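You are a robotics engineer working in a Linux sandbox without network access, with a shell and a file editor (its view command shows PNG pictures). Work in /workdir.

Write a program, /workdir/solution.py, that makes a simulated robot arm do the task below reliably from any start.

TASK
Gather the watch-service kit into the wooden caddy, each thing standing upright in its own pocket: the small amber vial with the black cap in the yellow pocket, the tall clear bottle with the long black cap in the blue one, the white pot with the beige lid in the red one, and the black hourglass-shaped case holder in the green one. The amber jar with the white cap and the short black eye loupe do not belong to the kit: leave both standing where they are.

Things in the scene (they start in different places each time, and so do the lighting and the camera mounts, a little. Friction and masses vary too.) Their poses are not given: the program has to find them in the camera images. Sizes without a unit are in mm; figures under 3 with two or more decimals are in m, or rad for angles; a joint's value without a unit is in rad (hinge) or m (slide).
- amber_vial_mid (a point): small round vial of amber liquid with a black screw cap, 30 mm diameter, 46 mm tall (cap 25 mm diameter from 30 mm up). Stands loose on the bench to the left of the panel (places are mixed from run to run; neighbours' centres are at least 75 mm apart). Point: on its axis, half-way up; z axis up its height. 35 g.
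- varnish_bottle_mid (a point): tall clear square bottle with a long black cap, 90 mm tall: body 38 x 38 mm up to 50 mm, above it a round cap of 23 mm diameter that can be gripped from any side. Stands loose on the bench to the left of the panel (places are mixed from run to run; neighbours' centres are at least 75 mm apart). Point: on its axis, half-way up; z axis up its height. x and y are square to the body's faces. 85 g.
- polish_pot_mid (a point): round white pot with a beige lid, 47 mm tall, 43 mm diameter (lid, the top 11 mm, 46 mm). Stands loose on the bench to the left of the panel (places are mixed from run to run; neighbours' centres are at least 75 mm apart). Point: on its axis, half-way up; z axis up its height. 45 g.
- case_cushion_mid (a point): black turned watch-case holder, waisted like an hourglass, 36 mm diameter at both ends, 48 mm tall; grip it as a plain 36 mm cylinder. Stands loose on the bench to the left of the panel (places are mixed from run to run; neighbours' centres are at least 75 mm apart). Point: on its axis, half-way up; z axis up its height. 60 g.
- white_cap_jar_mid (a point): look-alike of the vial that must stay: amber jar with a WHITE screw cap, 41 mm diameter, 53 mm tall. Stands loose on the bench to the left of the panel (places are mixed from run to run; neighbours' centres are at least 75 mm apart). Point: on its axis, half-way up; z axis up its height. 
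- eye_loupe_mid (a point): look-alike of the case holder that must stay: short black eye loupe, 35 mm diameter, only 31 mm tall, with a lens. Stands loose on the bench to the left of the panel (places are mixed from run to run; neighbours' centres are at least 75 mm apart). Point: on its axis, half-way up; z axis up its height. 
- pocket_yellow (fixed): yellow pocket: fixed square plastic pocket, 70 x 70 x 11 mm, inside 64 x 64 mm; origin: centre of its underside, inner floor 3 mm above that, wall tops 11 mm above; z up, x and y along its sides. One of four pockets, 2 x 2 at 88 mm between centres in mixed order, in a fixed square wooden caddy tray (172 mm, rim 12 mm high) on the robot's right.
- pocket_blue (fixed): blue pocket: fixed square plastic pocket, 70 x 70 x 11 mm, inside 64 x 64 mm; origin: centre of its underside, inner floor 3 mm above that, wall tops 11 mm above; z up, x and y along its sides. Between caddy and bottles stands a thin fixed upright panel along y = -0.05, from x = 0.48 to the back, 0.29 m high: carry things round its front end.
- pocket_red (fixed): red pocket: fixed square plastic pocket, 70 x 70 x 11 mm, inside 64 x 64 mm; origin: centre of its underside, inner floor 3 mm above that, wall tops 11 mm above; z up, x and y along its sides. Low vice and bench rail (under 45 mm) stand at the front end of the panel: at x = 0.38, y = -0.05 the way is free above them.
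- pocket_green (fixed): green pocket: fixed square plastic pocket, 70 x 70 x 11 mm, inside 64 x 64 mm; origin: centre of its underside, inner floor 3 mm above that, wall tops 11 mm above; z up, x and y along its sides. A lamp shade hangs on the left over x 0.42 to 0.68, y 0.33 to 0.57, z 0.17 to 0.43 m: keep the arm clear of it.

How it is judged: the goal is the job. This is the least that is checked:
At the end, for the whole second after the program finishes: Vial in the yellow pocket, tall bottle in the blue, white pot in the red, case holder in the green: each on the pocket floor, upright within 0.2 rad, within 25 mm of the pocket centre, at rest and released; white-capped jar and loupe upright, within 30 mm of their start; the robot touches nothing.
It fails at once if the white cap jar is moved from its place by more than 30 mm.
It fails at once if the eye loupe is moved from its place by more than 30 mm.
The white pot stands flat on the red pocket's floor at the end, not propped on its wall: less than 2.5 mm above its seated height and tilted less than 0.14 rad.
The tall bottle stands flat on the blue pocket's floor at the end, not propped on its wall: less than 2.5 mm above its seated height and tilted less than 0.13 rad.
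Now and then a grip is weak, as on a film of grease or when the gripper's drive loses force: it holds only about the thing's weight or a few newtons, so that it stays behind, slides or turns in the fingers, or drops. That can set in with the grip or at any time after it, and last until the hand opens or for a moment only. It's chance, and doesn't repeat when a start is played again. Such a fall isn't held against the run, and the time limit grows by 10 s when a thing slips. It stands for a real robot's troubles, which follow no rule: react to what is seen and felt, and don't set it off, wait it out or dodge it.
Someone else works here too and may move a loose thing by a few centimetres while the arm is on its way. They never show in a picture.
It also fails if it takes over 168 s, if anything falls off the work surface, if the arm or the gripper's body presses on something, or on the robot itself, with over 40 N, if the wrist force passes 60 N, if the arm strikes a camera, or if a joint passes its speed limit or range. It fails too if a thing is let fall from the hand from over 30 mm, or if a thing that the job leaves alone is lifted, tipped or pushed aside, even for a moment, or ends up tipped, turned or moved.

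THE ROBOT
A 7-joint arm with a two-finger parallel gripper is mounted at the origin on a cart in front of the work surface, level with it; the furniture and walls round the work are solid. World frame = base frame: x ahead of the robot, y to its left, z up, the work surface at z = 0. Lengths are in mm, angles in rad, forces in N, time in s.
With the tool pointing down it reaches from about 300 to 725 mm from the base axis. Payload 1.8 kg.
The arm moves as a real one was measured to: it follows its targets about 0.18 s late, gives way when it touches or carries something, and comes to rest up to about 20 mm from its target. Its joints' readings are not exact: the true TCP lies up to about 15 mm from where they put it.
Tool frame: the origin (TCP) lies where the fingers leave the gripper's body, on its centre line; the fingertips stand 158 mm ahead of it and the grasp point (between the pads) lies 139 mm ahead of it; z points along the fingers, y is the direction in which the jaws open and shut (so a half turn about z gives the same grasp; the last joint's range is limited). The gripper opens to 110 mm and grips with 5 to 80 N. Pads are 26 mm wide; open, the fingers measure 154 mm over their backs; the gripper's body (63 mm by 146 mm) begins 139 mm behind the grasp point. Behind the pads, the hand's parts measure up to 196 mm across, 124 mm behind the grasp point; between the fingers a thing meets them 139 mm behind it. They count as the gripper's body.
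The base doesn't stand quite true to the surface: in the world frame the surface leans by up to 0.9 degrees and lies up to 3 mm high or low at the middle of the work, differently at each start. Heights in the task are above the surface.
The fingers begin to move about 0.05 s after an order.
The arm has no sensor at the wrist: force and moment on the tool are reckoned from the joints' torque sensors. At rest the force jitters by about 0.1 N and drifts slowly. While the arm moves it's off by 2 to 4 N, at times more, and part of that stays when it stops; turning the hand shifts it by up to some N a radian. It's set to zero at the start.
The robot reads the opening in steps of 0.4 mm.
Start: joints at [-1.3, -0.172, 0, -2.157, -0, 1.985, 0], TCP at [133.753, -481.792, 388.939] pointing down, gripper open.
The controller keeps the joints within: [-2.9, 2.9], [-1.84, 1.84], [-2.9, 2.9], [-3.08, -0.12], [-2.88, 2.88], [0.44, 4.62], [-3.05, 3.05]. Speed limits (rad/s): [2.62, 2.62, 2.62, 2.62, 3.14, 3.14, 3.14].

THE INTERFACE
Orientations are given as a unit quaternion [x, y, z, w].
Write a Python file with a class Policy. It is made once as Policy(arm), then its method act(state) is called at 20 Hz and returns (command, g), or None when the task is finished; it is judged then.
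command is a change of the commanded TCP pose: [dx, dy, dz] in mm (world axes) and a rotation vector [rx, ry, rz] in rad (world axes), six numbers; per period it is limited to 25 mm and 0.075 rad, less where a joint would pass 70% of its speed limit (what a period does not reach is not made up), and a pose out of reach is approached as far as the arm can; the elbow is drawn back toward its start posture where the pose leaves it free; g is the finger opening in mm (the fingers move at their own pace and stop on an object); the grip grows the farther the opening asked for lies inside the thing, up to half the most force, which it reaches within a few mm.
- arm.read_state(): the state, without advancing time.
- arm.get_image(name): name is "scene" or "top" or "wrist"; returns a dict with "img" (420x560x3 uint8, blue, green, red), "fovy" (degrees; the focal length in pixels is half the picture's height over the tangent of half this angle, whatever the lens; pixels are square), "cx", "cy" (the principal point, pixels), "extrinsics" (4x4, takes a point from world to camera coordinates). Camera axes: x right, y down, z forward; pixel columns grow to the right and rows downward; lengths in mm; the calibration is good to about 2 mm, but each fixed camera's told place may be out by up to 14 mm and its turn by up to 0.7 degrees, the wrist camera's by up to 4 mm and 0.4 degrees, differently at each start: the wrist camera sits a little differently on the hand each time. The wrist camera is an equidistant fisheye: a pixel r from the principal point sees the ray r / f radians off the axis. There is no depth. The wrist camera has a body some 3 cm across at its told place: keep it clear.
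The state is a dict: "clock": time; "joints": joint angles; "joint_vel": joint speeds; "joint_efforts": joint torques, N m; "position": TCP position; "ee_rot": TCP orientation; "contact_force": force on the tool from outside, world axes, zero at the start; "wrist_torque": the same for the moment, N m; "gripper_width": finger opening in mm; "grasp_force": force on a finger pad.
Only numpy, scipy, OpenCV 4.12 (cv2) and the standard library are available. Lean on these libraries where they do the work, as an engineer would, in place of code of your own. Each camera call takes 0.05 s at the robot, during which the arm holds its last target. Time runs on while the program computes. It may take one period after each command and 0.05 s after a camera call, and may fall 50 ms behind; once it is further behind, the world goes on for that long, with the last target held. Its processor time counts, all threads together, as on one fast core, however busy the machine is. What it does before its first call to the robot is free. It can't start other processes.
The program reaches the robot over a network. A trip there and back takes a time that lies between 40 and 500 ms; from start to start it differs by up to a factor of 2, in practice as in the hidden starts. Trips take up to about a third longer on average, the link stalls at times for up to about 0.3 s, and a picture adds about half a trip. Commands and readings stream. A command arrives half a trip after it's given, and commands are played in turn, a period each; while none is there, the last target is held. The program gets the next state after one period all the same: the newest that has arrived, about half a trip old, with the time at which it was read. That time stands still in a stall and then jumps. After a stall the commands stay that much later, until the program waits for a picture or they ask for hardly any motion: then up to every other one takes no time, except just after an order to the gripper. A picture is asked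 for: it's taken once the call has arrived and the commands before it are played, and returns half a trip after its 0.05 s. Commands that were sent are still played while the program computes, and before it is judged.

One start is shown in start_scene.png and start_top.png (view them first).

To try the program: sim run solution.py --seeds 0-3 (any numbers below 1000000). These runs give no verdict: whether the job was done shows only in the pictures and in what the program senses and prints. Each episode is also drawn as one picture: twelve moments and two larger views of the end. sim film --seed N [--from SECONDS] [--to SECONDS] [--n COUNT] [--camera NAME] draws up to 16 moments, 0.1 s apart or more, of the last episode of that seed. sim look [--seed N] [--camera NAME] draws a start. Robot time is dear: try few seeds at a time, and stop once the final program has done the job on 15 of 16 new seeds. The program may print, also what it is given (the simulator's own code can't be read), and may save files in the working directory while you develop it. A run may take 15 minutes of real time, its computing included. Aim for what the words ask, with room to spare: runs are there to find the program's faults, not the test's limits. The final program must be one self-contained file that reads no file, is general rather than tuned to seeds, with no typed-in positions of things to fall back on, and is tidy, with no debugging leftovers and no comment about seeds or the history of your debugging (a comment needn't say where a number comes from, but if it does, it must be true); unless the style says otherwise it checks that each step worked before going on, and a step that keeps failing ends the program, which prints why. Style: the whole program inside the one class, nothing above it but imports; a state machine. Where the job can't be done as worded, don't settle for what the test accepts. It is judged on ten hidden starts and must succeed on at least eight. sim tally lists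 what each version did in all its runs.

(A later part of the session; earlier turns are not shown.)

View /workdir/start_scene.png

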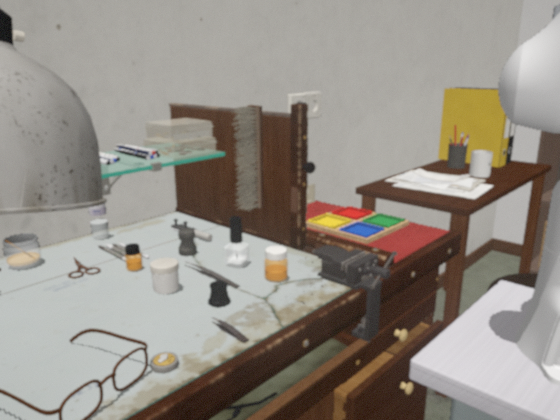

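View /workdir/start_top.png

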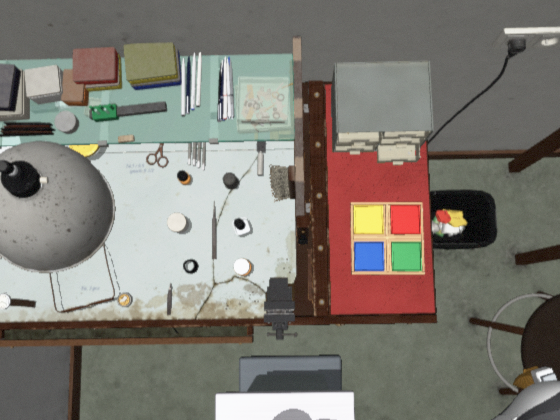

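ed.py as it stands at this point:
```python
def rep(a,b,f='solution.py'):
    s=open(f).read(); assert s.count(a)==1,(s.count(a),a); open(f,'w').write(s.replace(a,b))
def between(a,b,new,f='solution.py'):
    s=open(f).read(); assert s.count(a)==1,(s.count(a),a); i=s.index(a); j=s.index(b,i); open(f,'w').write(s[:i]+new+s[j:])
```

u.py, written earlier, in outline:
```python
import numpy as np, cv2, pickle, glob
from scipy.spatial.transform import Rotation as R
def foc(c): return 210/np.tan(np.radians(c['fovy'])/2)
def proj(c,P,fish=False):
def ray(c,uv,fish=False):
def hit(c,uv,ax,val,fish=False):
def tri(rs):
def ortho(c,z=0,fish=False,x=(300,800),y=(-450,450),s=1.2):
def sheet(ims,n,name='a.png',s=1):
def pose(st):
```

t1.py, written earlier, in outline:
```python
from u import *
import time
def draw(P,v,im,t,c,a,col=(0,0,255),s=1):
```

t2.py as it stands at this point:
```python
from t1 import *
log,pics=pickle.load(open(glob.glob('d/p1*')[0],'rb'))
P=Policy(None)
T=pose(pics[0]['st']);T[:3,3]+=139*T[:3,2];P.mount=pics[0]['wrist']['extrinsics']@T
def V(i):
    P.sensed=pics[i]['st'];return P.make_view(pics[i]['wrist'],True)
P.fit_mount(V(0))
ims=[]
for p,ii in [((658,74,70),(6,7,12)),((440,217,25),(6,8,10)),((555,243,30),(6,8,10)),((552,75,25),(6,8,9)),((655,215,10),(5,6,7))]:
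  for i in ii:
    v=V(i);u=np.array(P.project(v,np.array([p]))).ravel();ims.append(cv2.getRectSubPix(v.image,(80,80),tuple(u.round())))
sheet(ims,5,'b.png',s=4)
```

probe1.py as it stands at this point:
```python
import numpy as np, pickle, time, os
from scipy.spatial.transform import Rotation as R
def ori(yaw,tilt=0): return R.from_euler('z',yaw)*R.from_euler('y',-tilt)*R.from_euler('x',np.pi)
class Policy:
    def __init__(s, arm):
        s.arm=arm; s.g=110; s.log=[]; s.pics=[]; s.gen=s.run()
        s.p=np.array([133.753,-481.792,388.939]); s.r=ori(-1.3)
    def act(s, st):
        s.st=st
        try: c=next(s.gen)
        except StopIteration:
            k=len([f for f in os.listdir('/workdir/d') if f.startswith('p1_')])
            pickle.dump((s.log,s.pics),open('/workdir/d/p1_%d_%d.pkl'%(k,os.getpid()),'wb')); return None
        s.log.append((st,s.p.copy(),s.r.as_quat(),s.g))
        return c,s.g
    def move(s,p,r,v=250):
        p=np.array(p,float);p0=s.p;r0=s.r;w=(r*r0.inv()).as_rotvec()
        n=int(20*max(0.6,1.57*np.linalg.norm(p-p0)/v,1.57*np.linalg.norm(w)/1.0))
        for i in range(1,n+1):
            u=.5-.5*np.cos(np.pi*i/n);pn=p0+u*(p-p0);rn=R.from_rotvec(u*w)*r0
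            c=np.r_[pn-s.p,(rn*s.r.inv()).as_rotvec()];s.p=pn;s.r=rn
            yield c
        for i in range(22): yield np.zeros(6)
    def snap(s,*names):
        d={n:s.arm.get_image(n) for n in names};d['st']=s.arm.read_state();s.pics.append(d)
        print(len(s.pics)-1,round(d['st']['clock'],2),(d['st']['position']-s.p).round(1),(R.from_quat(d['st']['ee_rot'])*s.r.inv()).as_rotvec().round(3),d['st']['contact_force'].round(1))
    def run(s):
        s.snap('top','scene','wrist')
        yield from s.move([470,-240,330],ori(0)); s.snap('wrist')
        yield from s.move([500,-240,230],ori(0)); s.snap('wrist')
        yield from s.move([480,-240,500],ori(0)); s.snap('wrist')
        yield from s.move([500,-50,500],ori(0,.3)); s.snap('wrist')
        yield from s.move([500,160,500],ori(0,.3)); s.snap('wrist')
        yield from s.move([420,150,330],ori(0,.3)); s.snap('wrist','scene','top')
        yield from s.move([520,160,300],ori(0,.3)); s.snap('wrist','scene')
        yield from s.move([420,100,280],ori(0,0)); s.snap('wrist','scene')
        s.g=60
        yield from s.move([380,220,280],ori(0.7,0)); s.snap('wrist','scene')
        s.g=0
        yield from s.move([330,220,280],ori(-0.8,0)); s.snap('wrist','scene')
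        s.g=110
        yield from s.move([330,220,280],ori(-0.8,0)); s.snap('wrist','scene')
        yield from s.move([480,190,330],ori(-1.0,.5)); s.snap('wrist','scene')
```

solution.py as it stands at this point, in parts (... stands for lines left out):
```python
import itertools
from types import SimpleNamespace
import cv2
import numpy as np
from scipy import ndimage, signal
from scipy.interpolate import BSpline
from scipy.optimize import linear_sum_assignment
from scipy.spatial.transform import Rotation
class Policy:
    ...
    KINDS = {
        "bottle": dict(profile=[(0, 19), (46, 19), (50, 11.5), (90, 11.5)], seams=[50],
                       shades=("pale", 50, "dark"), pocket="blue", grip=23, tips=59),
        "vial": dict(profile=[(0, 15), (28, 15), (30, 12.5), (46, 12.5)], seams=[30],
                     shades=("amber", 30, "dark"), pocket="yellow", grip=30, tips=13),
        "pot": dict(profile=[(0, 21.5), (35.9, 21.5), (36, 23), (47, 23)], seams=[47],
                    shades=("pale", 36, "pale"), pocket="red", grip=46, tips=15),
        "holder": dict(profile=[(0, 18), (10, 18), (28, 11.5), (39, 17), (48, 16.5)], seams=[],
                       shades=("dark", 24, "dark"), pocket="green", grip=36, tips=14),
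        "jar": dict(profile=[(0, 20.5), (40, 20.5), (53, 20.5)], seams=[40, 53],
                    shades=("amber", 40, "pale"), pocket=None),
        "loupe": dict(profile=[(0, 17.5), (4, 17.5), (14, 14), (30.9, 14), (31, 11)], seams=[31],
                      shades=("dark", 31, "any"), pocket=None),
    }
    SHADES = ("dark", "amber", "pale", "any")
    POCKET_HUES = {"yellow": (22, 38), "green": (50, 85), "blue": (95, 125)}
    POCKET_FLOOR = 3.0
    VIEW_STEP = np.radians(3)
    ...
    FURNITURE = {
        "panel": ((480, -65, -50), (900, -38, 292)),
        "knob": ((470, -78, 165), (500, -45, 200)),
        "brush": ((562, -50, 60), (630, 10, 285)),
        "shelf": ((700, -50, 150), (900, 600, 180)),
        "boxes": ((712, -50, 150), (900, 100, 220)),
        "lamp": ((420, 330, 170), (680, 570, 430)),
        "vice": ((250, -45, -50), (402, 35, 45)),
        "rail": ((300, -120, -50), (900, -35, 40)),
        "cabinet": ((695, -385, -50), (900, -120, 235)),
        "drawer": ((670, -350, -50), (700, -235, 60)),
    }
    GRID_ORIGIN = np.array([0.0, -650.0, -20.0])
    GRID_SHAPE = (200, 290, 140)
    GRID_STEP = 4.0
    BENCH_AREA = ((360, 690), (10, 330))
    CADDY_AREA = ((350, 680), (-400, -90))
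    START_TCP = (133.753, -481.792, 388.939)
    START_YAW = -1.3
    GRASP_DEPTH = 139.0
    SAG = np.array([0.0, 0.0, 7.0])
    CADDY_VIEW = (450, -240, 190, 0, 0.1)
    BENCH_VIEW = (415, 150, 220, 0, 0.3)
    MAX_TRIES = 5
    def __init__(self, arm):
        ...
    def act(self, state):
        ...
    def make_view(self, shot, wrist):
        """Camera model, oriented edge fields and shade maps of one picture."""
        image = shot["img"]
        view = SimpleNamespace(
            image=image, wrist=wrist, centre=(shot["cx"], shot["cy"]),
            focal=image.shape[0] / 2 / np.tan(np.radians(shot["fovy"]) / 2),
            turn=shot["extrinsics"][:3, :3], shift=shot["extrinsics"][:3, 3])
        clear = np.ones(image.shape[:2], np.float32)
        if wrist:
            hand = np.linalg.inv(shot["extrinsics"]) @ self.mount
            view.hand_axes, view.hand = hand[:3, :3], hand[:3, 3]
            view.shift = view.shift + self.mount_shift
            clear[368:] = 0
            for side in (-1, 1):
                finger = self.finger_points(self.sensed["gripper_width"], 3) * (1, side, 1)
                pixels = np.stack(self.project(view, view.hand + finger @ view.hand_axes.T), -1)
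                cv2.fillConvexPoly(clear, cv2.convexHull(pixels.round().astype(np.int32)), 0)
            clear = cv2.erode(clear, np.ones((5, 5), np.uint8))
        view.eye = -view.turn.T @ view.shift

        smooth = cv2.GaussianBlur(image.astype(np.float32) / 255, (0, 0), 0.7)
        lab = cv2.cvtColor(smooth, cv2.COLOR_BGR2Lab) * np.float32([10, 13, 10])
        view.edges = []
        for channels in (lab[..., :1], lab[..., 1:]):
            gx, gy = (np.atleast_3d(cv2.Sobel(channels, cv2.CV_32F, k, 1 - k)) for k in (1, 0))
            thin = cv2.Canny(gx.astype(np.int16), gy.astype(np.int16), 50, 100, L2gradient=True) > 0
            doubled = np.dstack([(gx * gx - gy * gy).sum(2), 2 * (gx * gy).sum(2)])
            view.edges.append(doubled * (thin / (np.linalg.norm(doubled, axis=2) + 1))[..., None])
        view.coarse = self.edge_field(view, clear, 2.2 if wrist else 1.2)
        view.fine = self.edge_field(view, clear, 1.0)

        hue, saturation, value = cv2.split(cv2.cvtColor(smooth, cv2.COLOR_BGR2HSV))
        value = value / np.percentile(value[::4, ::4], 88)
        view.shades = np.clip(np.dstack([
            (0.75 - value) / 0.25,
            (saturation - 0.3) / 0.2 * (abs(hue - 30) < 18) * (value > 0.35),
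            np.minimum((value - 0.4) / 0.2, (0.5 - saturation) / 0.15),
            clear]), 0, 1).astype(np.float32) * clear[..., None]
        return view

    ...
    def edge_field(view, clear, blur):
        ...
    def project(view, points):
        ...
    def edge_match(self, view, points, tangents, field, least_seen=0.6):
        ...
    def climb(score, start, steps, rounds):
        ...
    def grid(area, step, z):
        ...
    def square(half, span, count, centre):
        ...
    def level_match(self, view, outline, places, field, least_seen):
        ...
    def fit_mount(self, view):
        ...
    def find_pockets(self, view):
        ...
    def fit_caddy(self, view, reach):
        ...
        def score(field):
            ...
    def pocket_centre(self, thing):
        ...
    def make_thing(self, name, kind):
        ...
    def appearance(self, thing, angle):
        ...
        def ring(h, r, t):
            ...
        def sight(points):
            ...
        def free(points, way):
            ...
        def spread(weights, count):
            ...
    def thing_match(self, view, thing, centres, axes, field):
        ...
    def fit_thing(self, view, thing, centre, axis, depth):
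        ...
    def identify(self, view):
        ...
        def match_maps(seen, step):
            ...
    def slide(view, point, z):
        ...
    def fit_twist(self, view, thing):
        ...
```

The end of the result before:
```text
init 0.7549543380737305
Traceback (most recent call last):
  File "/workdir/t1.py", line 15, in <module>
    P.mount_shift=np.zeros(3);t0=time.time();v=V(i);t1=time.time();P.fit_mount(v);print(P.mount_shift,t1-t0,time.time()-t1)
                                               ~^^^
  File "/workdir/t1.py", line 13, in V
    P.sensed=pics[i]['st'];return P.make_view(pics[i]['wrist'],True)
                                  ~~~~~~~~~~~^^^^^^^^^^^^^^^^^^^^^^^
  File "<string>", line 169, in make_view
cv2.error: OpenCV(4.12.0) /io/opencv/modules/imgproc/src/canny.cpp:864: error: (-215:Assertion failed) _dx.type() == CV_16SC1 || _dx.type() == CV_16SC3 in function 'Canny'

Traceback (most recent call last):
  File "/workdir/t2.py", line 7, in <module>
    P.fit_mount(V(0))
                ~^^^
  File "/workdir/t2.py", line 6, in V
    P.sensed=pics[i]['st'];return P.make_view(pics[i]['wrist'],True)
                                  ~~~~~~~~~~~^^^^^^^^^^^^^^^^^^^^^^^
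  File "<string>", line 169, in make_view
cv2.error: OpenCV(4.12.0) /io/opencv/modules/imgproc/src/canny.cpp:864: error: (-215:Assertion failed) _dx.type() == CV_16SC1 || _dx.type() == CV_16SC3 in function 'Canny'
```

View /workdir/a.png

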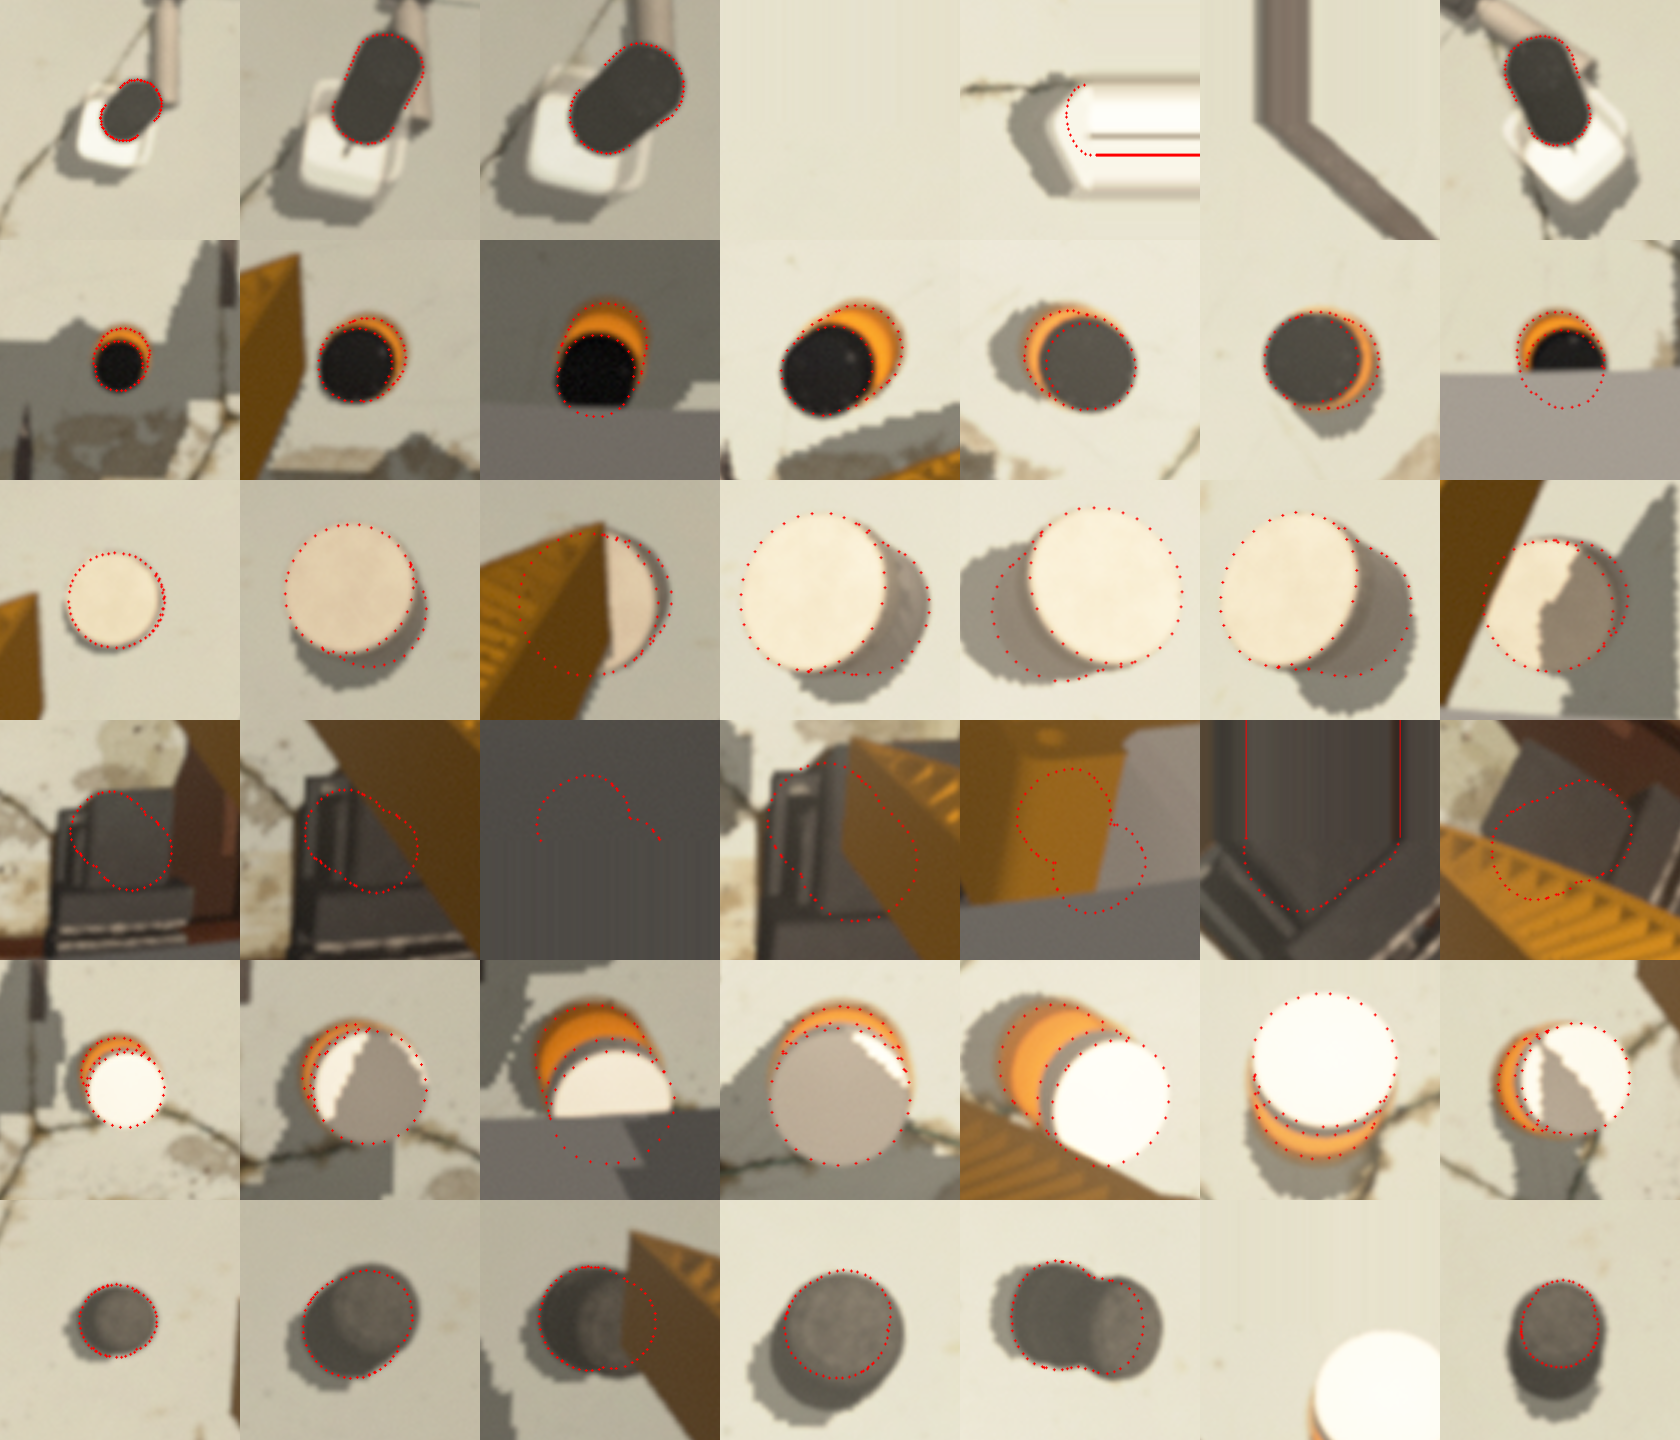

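```bash
cd /workdir; python3 - <<'E'
from ed import *
rep("(lab[..., :1], lab[..., 1:])","(lab[..., :1], lab * np.float32([0, 1, 1]))")
s=open('probe1.py').read().replace('p1_','p2_');s=s[:s.index("    def run(s):")]
s+='''    def go(s,p,yaw,lean):
        r=ori(yaw,lean); yield from s.move(np.array(p)+(0,0,8)-r.apply([0,0,139]),r)
    def touch(s):
        f0=s.st['contact_force'][2]
        for i in range(110):
            if s.st['contact_force'][2]-f0>8: break
            s.p=s.p-(0,0,.5); yield np.array([0,0,-.5,0,0,0])
        for i in range(14): yield np.zeros(6)
        s.snap('wrist')
    def run(s):
        s.snap('wrist')
        yield from s.go([500,-210,110],0,0); s.snap('wrist')
        s.g=20
        yield from s.go([495,-207,45],0,0); s.snap('wrist')
        yield from s.touch()
        yield from s.go([480,-207,140],0,0)
        yield from s.go([370,-200,140],0,0.1)
        yield from s.go([370,150,140],0,0.1)
        yield from s.go([495,190,130],0,0.2); s.snap('wrist')
        yield from s.go([495,190,42],0,0.2); s.snap('wrist')
        yield from s.touch()
        yield from s.go([495,190,100],0,0.2)
        s.g=70
        yield from s.go([435,215,90],0,0.0); s.snap('wrist')
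        yield from s.go([425,115,95],0,0.0); s.snap('wrist')
        yield from s.go([530,225,90],0,0.2); s.snap('wrist')
        yield from s.go([530,100,90],-0.8,0.35); s.snap('wrist')
        yield from s.go([600,130,125],-0.7,0.45); s.snap('wrist')
'''
open('probe2.py','w').write(s)
E
sim run probe2.py --seeds 1; OMP_NUM_THREADS=1 python3 t1.py | head -22
python3 -c "
from u import *
log,pics=pickle.load(open(glob.glob('d/p2*')[0],'rb'))
pz=0
for i,(st,p,q,g) in enumerate(log):
  T=pose(st);tip=min((T@[x,0,158,1])[2] for x in(-13,13))
  if tip<10 and i%2==0: print(round(st['clock'],2),round(p[2],1),round(tip,1),st['contact_force'].round(1))
print([(g,round(st['gripper_width'])) for st,p,q,g in log if abs(g-st['gripper_width'])>1])
sheet([p['wrist']['img'] for p in pics[1:]],3)
"
```

View /workdir/a.png

```text
seed 1: ran (39.27 s)
  peaks (forces smoothed over 0.04 s; joint_speed as a share of its limit): {'wrist_N': 10.38, 'joint_speed': 0.4}
  printed:
    0 0.12 [ 0.2 -0.7 -4.8] [0.009 0.002 0.   ] [-0.   0.1  0.1]
    1 4.36 [-4.3  3.  -6.1] [ 0.009  0.015 -0.015] [ 1.8  9.2 -1.6]
    2 6.22 [-0.2  1.1 -9.8] [ 0.013  0.018 -0.01 ] [0.8 7.7 1.3]
    3 10.94 [0.6 0.5 9.7] [-0.002  0.018 -0.007] [-0.6  8.3 11.1]
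    4 19.91 [-1.8 -1.7 -8.8] [0.001 0.022 0.013] [1.8 5.  0.3]
    5 21.77 [ -1.2  -1.9 -10.6] [-0.005  0.023  0.013] [2.3 6.3 0.7]
    6 26.04 [-0.8 -1.1  7.4] [-0.008  0.014  0.011] [-1.7  7.2 10.2]
    7 29.61 [-0.9 -2.  -7. ] [-0.007 -0.018 -0.009] [ 3.2  7.5 -1.2]
    8 31.48 [ 6.8  2.4 -8.5] [-0.004 -0.004 -0.004] [ 2.8  6.8 -0.2]
    9 33.55 [-3.2 -2.4 -7.5] [-0.001  0.021  0.009] [-0.4  6.6  1.2]
    10 36.07 [  7.1   3.4 -10.6] [0.011 0.01  0.016] [0.1 5.  2.6]
    11 37.93 [-2.7 -1.  -7.7] [0.02  0.005 0.005] [1.3 4.7 1.3]
seed 1 drawn, picture: /workdir/pics/film_3_1.png
1 run
init 0.597698450088501
[-2.125  1.5   -1.375] 0.12862563133239746 0.029927730560302734
[-2.25  1.75 -1.25] 0.04450678825378418 0.029376506805419922
[-2.25   1.625 -1.375] 0.04243874549865723 0.029750585556030273
[-2.125  2.    -2.   ] 0.04246926307678223 0.03032064437866211
[-2.     1.625 -0.5  ] 0.040634870529174805 0.02972865104675293
[-2.125  2.    -2.125] 0.04183340072631836 0.031086444854736328
True [ 531.    -216.       0.       0.104] {'yellow': array([-44., -44.,   0.]), 'green': array([44., 44.,  0.]), 'blue': array([ 44., -44.,   0.]), 'red': array([-44.,  44.,   0.])}
True [ 541.949 -248.697   -2.25     0.104] 0.05905294418334961
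True [ 543.011 -246.335   -4.       0.107] 0.014260053634643555
True [ 540.848 -253.458    0.       0.095] 0.01681971549987793
True -14.5 0.3250560760498047
[[0.078 0.    3.402 0.    1.972 0.806]
 [1.957 1.54  0.671 3.001 0.433 1.597]
 [2.962 0.84  1.1   0.682 0.482 0.546]
 [0.063 0.101 1.914 0.    2.698 1.385]
 [0.522 0.53  0.52  0.652 0.365 2.604]
 [2.043 2.521 0.826 0.83  0.671 0.361]
 [0.275 0.    1.599 0.    1.087 0.678]
 [0.164 0.    1.103 0.    0.548 0.466]
 [0.09  0.    1.083 0.013 0.545 0.42 ]]
bottle [661.147  72.901  30.5  ]
8.68 167.0 9.0 [1.6 6.7 1.7]
8.78 166.0 8.0 [1.9 7.5 1.2]
8.88 165.0 7.0 [1.3 7.3 2. ]
8.97 164.0 6.0 [1.1 7.7 1.3]
9.07 163.0 5.6 [1.  7.3 3.6]
9.18 162.0 5.6 [0.9 7.1 3.6]
9.28 161.0 5.6 [0.7 7.4 3.6]
9.38 160.0 5.5 [0.6 7.4 4.4]
9.47 159.0 5.4 [0.6 7.5 5. ]
9.57 158.0 5.4 [0.5 7.6 5.7]
9.67 157.0 5.3 [0.4 7.8 6.6]
9.78 156.0 5.3 [-0.2  8.   7.6]
9.88 155.0 5.2 [-0.5  8.1  8.2]
9.97 154.0 5.2 [-0.8  8.1  8.7]
10.07 153.5 5.1 [-0.8  8.1  9.6]
10.18 153.5 5.1 [-0.8  8.1 10.3]
10.27 153.5 5.1 [-0.9  8.1 10.7]
10.38 153.5 5.1 [-0.9  8.1 10.8]
10.47 153.5 5.1 [-0.8  8.2 11. ]
10.57 153.5 5.0 [-0.9  8.3 11. ]
10.68 153.5 5.0 [-0.8  8.3 11. ]
10.78 154.8 5.0 [-0.8  8.2 11. ]
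11.04 164.7 5.0 [-0.6  8.3 11.1]
11.14 183.2 5.0 [-0.6  8.3 11.1]
11.24 207.2 5.3 [-0.8  8.1  8.2]
11.34 233.3 6.4 [2.1 7.3 0.1]
23.57 167.7 9.8 [2.  8.6 1.9]
23.68 166.7 8.8 [2.3 8.1 1.6]
23.77 165.7 7.8 [2.3 7.9 1.5]
23.87 164.7 6.9 [2.6 7.2 1.4]
23.97 163.7 5.9 [2.7 7.8 1. ]
24.07 162.7 4.8 [1.9 7.  0.3]
24.17 161.7 3.9 [1.2 7.5 1.7]
24.27 160.7 3.1 [0.8 7.5 3.1]
24.38 159.7 2.9 [0.3 7.6 3.6]
24.48 158.7 2.9 [0.1 7.5 3.4]
24.57 157.7 2.8 [0.  7.6 4.1]
24.68 156.7 2.6 [-0.2  7.5  5.1]
24.77 155.7 2.5 [-0.5  7.4  5.7]
24.88 154.7 2.4 [-0.8  7.   6.7]
24.98 153.7 2.3 [-1.1  7.1  7. ]
25.07 152.7 2.2 [-1.1  7.   7.9]
25.18 152.2 2.1 [-1.2  7.1  9. ]
25.27 152.2 2.0 [-1.6  7.3  9.6]
25.38 152.2 2.0 [-1.9  7.2 10. ]
25.48 152.2 2.0 [-2.   7.3 10.3]
25.57 152.2 2.0 [-1.9  7.2 10.3]
25.68 152.2 2.0 [-1.9  7.2 10.1]
25.77 152.2 2.0 [-1.8  7.3 10.3]
25.88 153.8 2.0 [-1.8  7.4 10.2]
26.14 165.7 2.0 [-1.8  7.1 10.1]
26.24 186.3 2.0 [-1.8  7.2 10. ]
26.34 210.1 2.2 [-1.   7.6  7.2]
26.44 230.8 4.7 [ 0.8  7.2 -0.3]
[(20, 110), (20, 110), (20, 110), (20, 107), (20, 93), (20, 74), (20, 54), (20, 34), (20, 25), (20, 22), (70, 20), (70, 20), (70, 20), (70, 23), (70, 37), (70, 52), (70, 65), (70, 68)]
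Traceback (most recent call last):
  File "/workdir/t1.py", line 33, in <module>
    sheet([(np.abs(v.edges).sum(2)>0).astype('u1')*255 for v in [vs[6],vs[8]]+P.fixed_views],2,'b.png')
    ~~~~~^^^^^^^^^^^^^^^^^^^^^^^^^^^^^^^^^^^^^^^^^^^^^^^^^^^^^^^^^^^^^^^^^^^^^^^^^^^^^^^^^^^^^^^^^^^^^^
  File "/workdir/u.py", line 30, in sheet
    cv2.imwrite(name,np.vstack([np.hstack(ims[i:i+n]) for i in range(0,len(ims),n)]))
    ~~~~~~~~~~~^^^^^^^^^^^^^^^^^^^^^^^^^^^^^^^^^^^^^^^^^^^^^^^^^^^^^^^^^^^^^^^^^^^^^^
cv2.error: OpenCV(4.12.0) /io/opencv/modules/imgcodecs/src/loadsave.cpp:1058: error: (-215:Assertion failed) image.channels() == 1 || image.channels() == 3 || image.channels() == 4 in function 'imwrite_'
```

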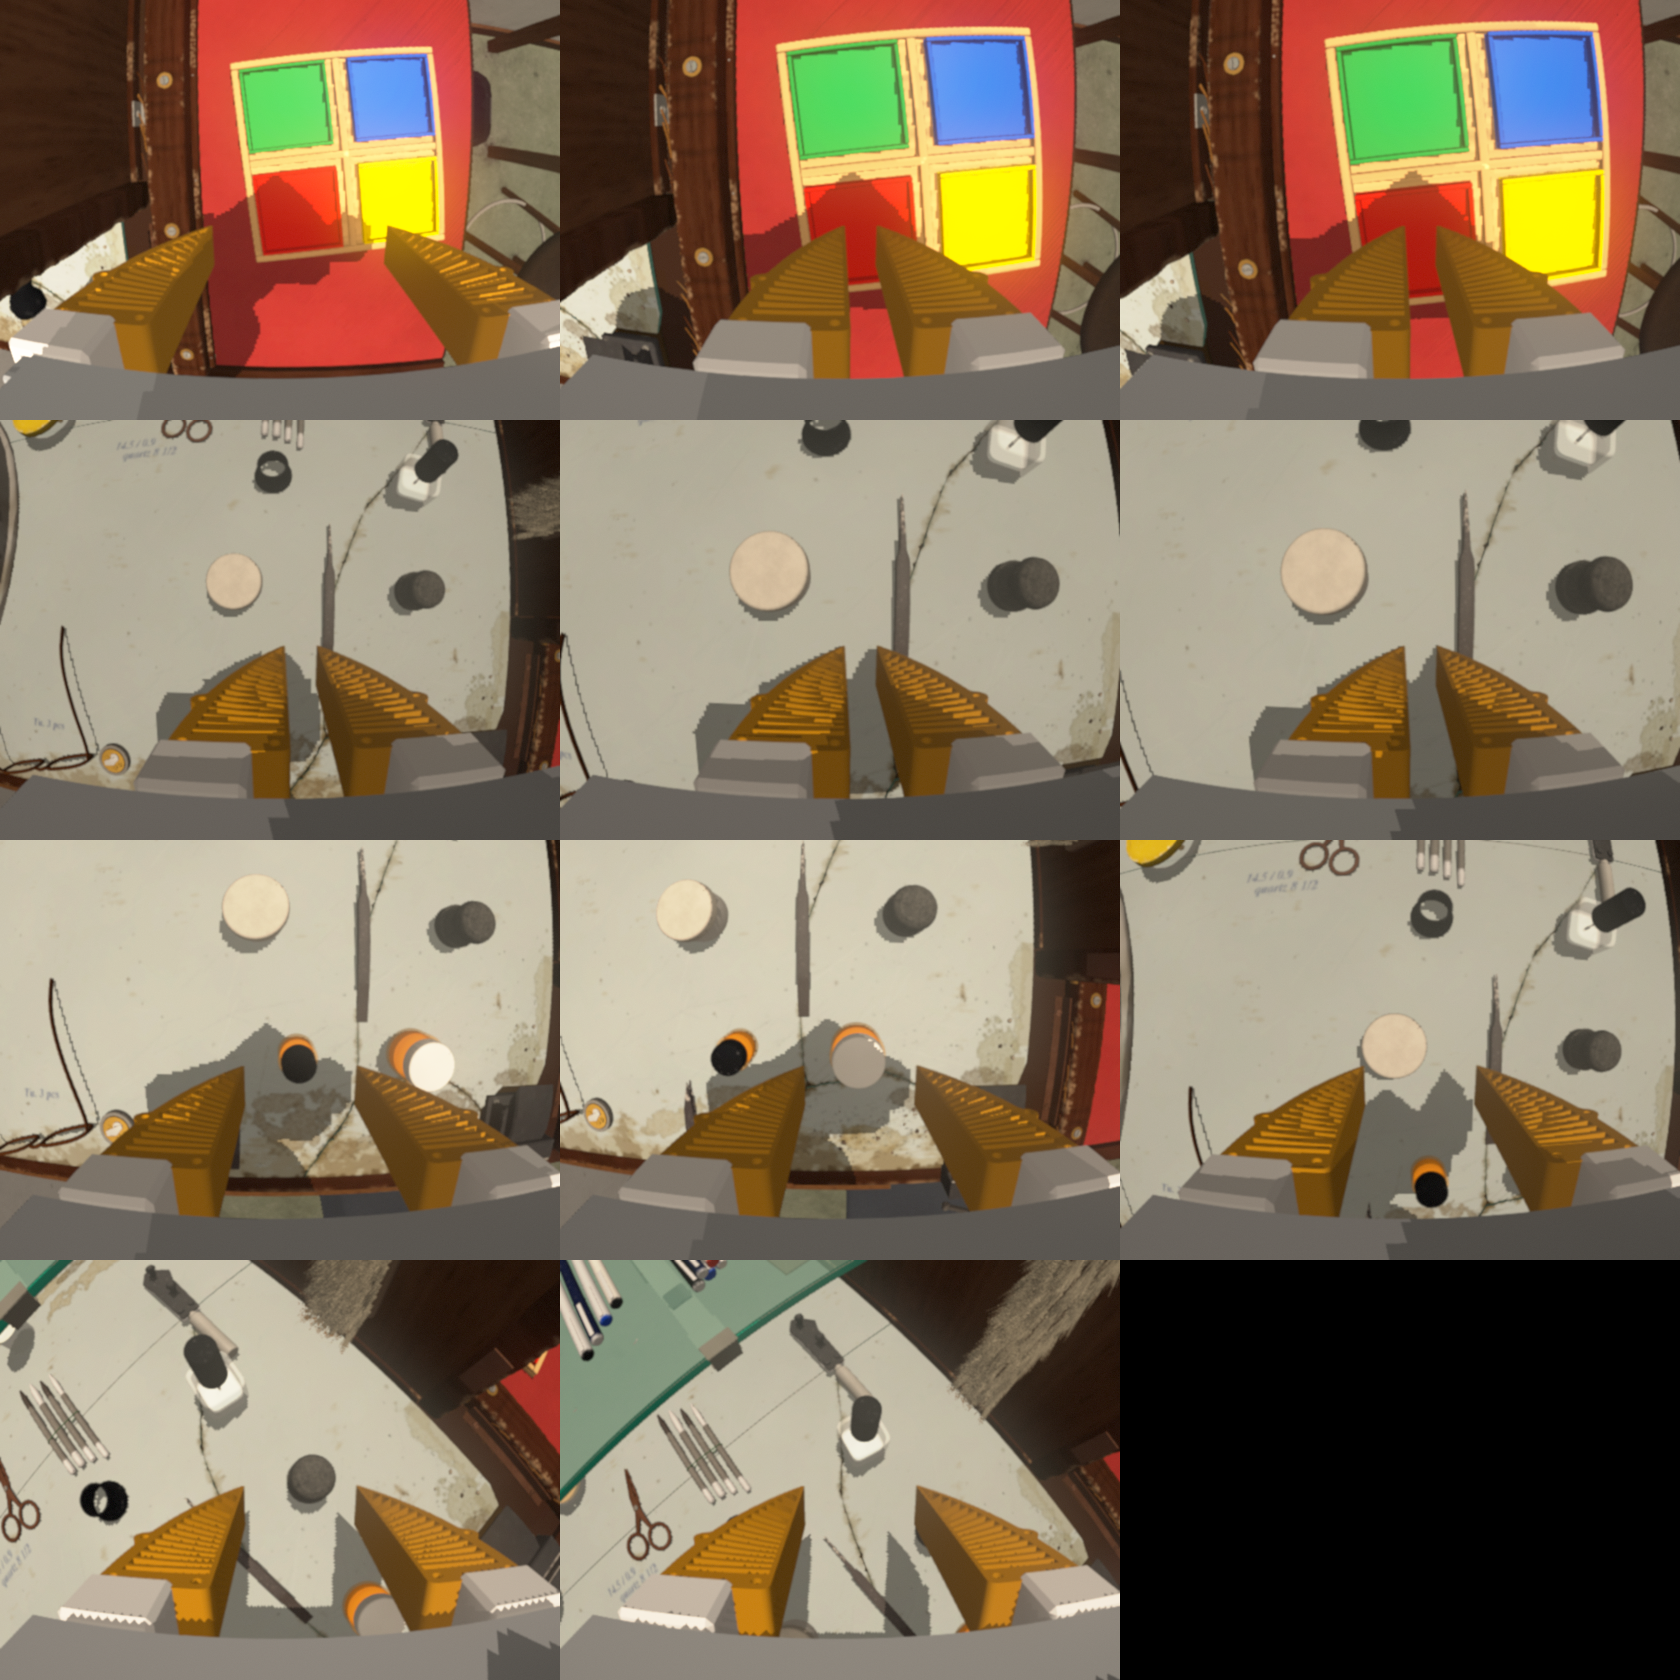

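```bash
cd /workdir; cat > t2.py <<'E'
from t1 import *
log,pics=pickle.load(open(glob.glob('d/p2*')[0],'rb'))
pics+=pickle.load(open(glob.glob('d/p1*')[0],'rb'))[1]
P=Policy(None)
T=pose(pics[0]['st']);T[:3,3]+=139*T[:3,2];P.mount=pics[0]['wrist']['extrinsics']@T
def V(i):
    P.sensed=pics[i]['st'];return P.make_view(pics[i]['wrist'],True)
for i in (1,2,4,7,9,10,11,0):
    P.mount_shift=np.zeros(3);P.fit_mount(V(i));print(i,P.mount_shift)
P.fixed_views=[P.make_view(pics[12][n],False) for n in('top','scene')]
P.find_pockets(P.fixed_views[0])
for i in (1,2,3): print(P.fit_caddy(V(i),45 if i==1 else 12),P.caddy)
vs=[V(i) for i in (4,5,6,7,8,9,10,11,18,19,20,21,22,24)]
pos=dict(bottle=(653,77),vial=(440,216),pot=(552,240),holder=(550,78),jar=(440,114),loupe=(655,212))
def fit(t,v,c,depth):
    g=P.grid([(-14,14)]*2,2,0).reshape(-1,3)+c
    return P.fit_thing(v,t,g[P.thing_match(v,t,g,t.axis,v.coarse).argmax()],t.axis,depth)
init=dict(bottle=[(0, 19), (46, 19), (50, 11.5), (87,11.5),(90, 10)],vial=[(0, 14),(3,15), (28, 15), (30, 12.5), (44,12.5),(46, 11.5)],
 pot=[(0, 21.5), (35.9, 21.5), (36, 23), (45,23),(47, 22)],holder=[(0, 17.5), (10, 18), (28, 11.5), (39, 17), (45,16.5),(48, 15)],jar=[(0, 20), (37,20),(40, 20), (53, 19.5)],loupe=[(0, 17.5), (4, 17.5), (14, 14), (30.9, 14), (31, 11)])
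ims=[]
for t in P.things:
    fs=[(v,*fit(t,v,np.array([*pos[t.name],3+t.height/2]),False)) for v in vs]
    fs=[f for f in fs if f[2]>.3]
    def ev(prof):
        t.profile=prof;tot=0
        for v,c,q in fs:
            s=v.eye-c;k0=int(round(np.arccos(s[2]/np.linalg.norm(s))/P.VIEW_STEP))
            for k in range(max(k0-1,0),k0+2): t.outline[k],t.tangents[k],t.skin[k],t.skin_shade[k]=P.appearance(t,1e-3+k*P.VIEW_STEP)
            tot+=P.fit_thing(v,t,c,t.axis,False)[1]
        return tot/len(fs)
    prof=np.array(init[t.name],float);best=ev(prof);b0=best
    for st in (.8,.4,.4,.2):
        for i in [slice(None)]+list(range(len(prof))):
            for sg in (-1,1):
                p=prof.copy();p[i,1]+=sg*st;e=ev(p)
                if e>best+.002: best,prof=e,p;break
    ev(prof);print(t.name,b0,best,prof.round(1).tolist())
    r=[fit(t,v,c,True) for v,c,q in fs];print('  z',np.array([c[2]-t.height/2 for c,q in r]),np.array([q for c,q in r]).round(2))
    for (v,_,_),(c,q) in list(zip(fs*2,r*2))[:6]:
      im=cv2.resize(v.image,None,fx=3,fy=3,interpolation=cv2.INTER_CUBIC);draw(P,v,im,t,c,t.axis,s=3)
      u=np.clip(np.array(P.project(v,c[None])).ravel(),0,[559,419])*3;ims.append(cv2.getRectSubPix(im,(270,270),tuple(u)))
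sheet(ims,6)
E
OMP_NUM_THREADS=1 python3 t2.py
```

View /workdir/a.png

```text
1 [-2.125  1.875 -1.375]
2 [-1.75   3.875  2.625]
4 [0. 0. 0.]
7 [-2.125  1.625 -1.375]
9 [-2.125  2.625 -4.875]
10 [-2.125  2.5   -3.25 ]
11 [-2.25   2.5   -3.375]
0 [-2.125  1.625 -1.875]
True [ 543.226 -246.898   -2.25     0.107]
True [ 543.675 -245.505   -2.75     0.104]
True [ 543.175 -245.255   -2.75     0.107]
bottle 0.7090165 0.8435904 [[0.0, 19.0], [46.0, 19.0], [50.0, 11.1], [87.0, 10.7], [90.0, 10.6]]
  z [  8.  -6. -12.   8.   7.   2.   6.   5.   5.] [0.94 0.69 0.48 0.95 1.   0.89 0.97 0.99 0.92]
vial 0.6668804 0.8684413 [[0.0, 12.2], [3.0, 13.4], [28.0, 12.6], [30.0, 12.5], [44.0, 11.3], [46.0, 9.3]]
  z [4. 4. 3. 9. 2. 1. 4. 1.] [0.81 0.92 0.83 0.91 0.82 0.93 0.9  0.85]
pot 0.7008099 0.8767154 [[0.0, 19.9], [35.9, 20.7], [36.0, 21.4], [45.0, 21.8], [47.0, 21.6]]
  z [ 0.  1.  2.  1.  0.  1.  0. -8.  0.  1.  2.  6.] [0.97 0.9  0.91 0.96 0.81 0.98 0.89 0.84 0.86 0.9  0.85 0.79]
holder 0.6674321 0.9006656 [[0.0, 17.1], [10.0, 17.6], [28.0, 11.5], [39.0, 16.2], [45.0, 14.9], [48.0, 13.4]]
  z [4. 3. 4. 4. 6. 3. 5. 4. 5. 4. 3. 6.] [0.92 0.94 0.94 0.94 0.92 0.93 0.92 0.94 0.9  0.77 0.85 0.88]
jar 0.6103551 0.8068149 [[0.0, 17.6], [37.0, 19.0], [40.0, 18.2], [53.0, 17.9]]
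  z [ 1.  0. -6.  5.  4. -1.  2.  1.  0.] [0.84 0.85 0.71 0.77 0.82 0.86 0.84 0.85 0.79]
loupe 0.6237386 0.75321347 [[0.0, 16.7], [4.0, 17.5], [14.0, 13.0], [30.9, 13.4], [31.0, 11.8]]
  z [8. 2. 2. 9. 3. 7. 7. 5.] [0.78 0.84 0.63 0.76 0.83 0.77 0.84 0.65]
```

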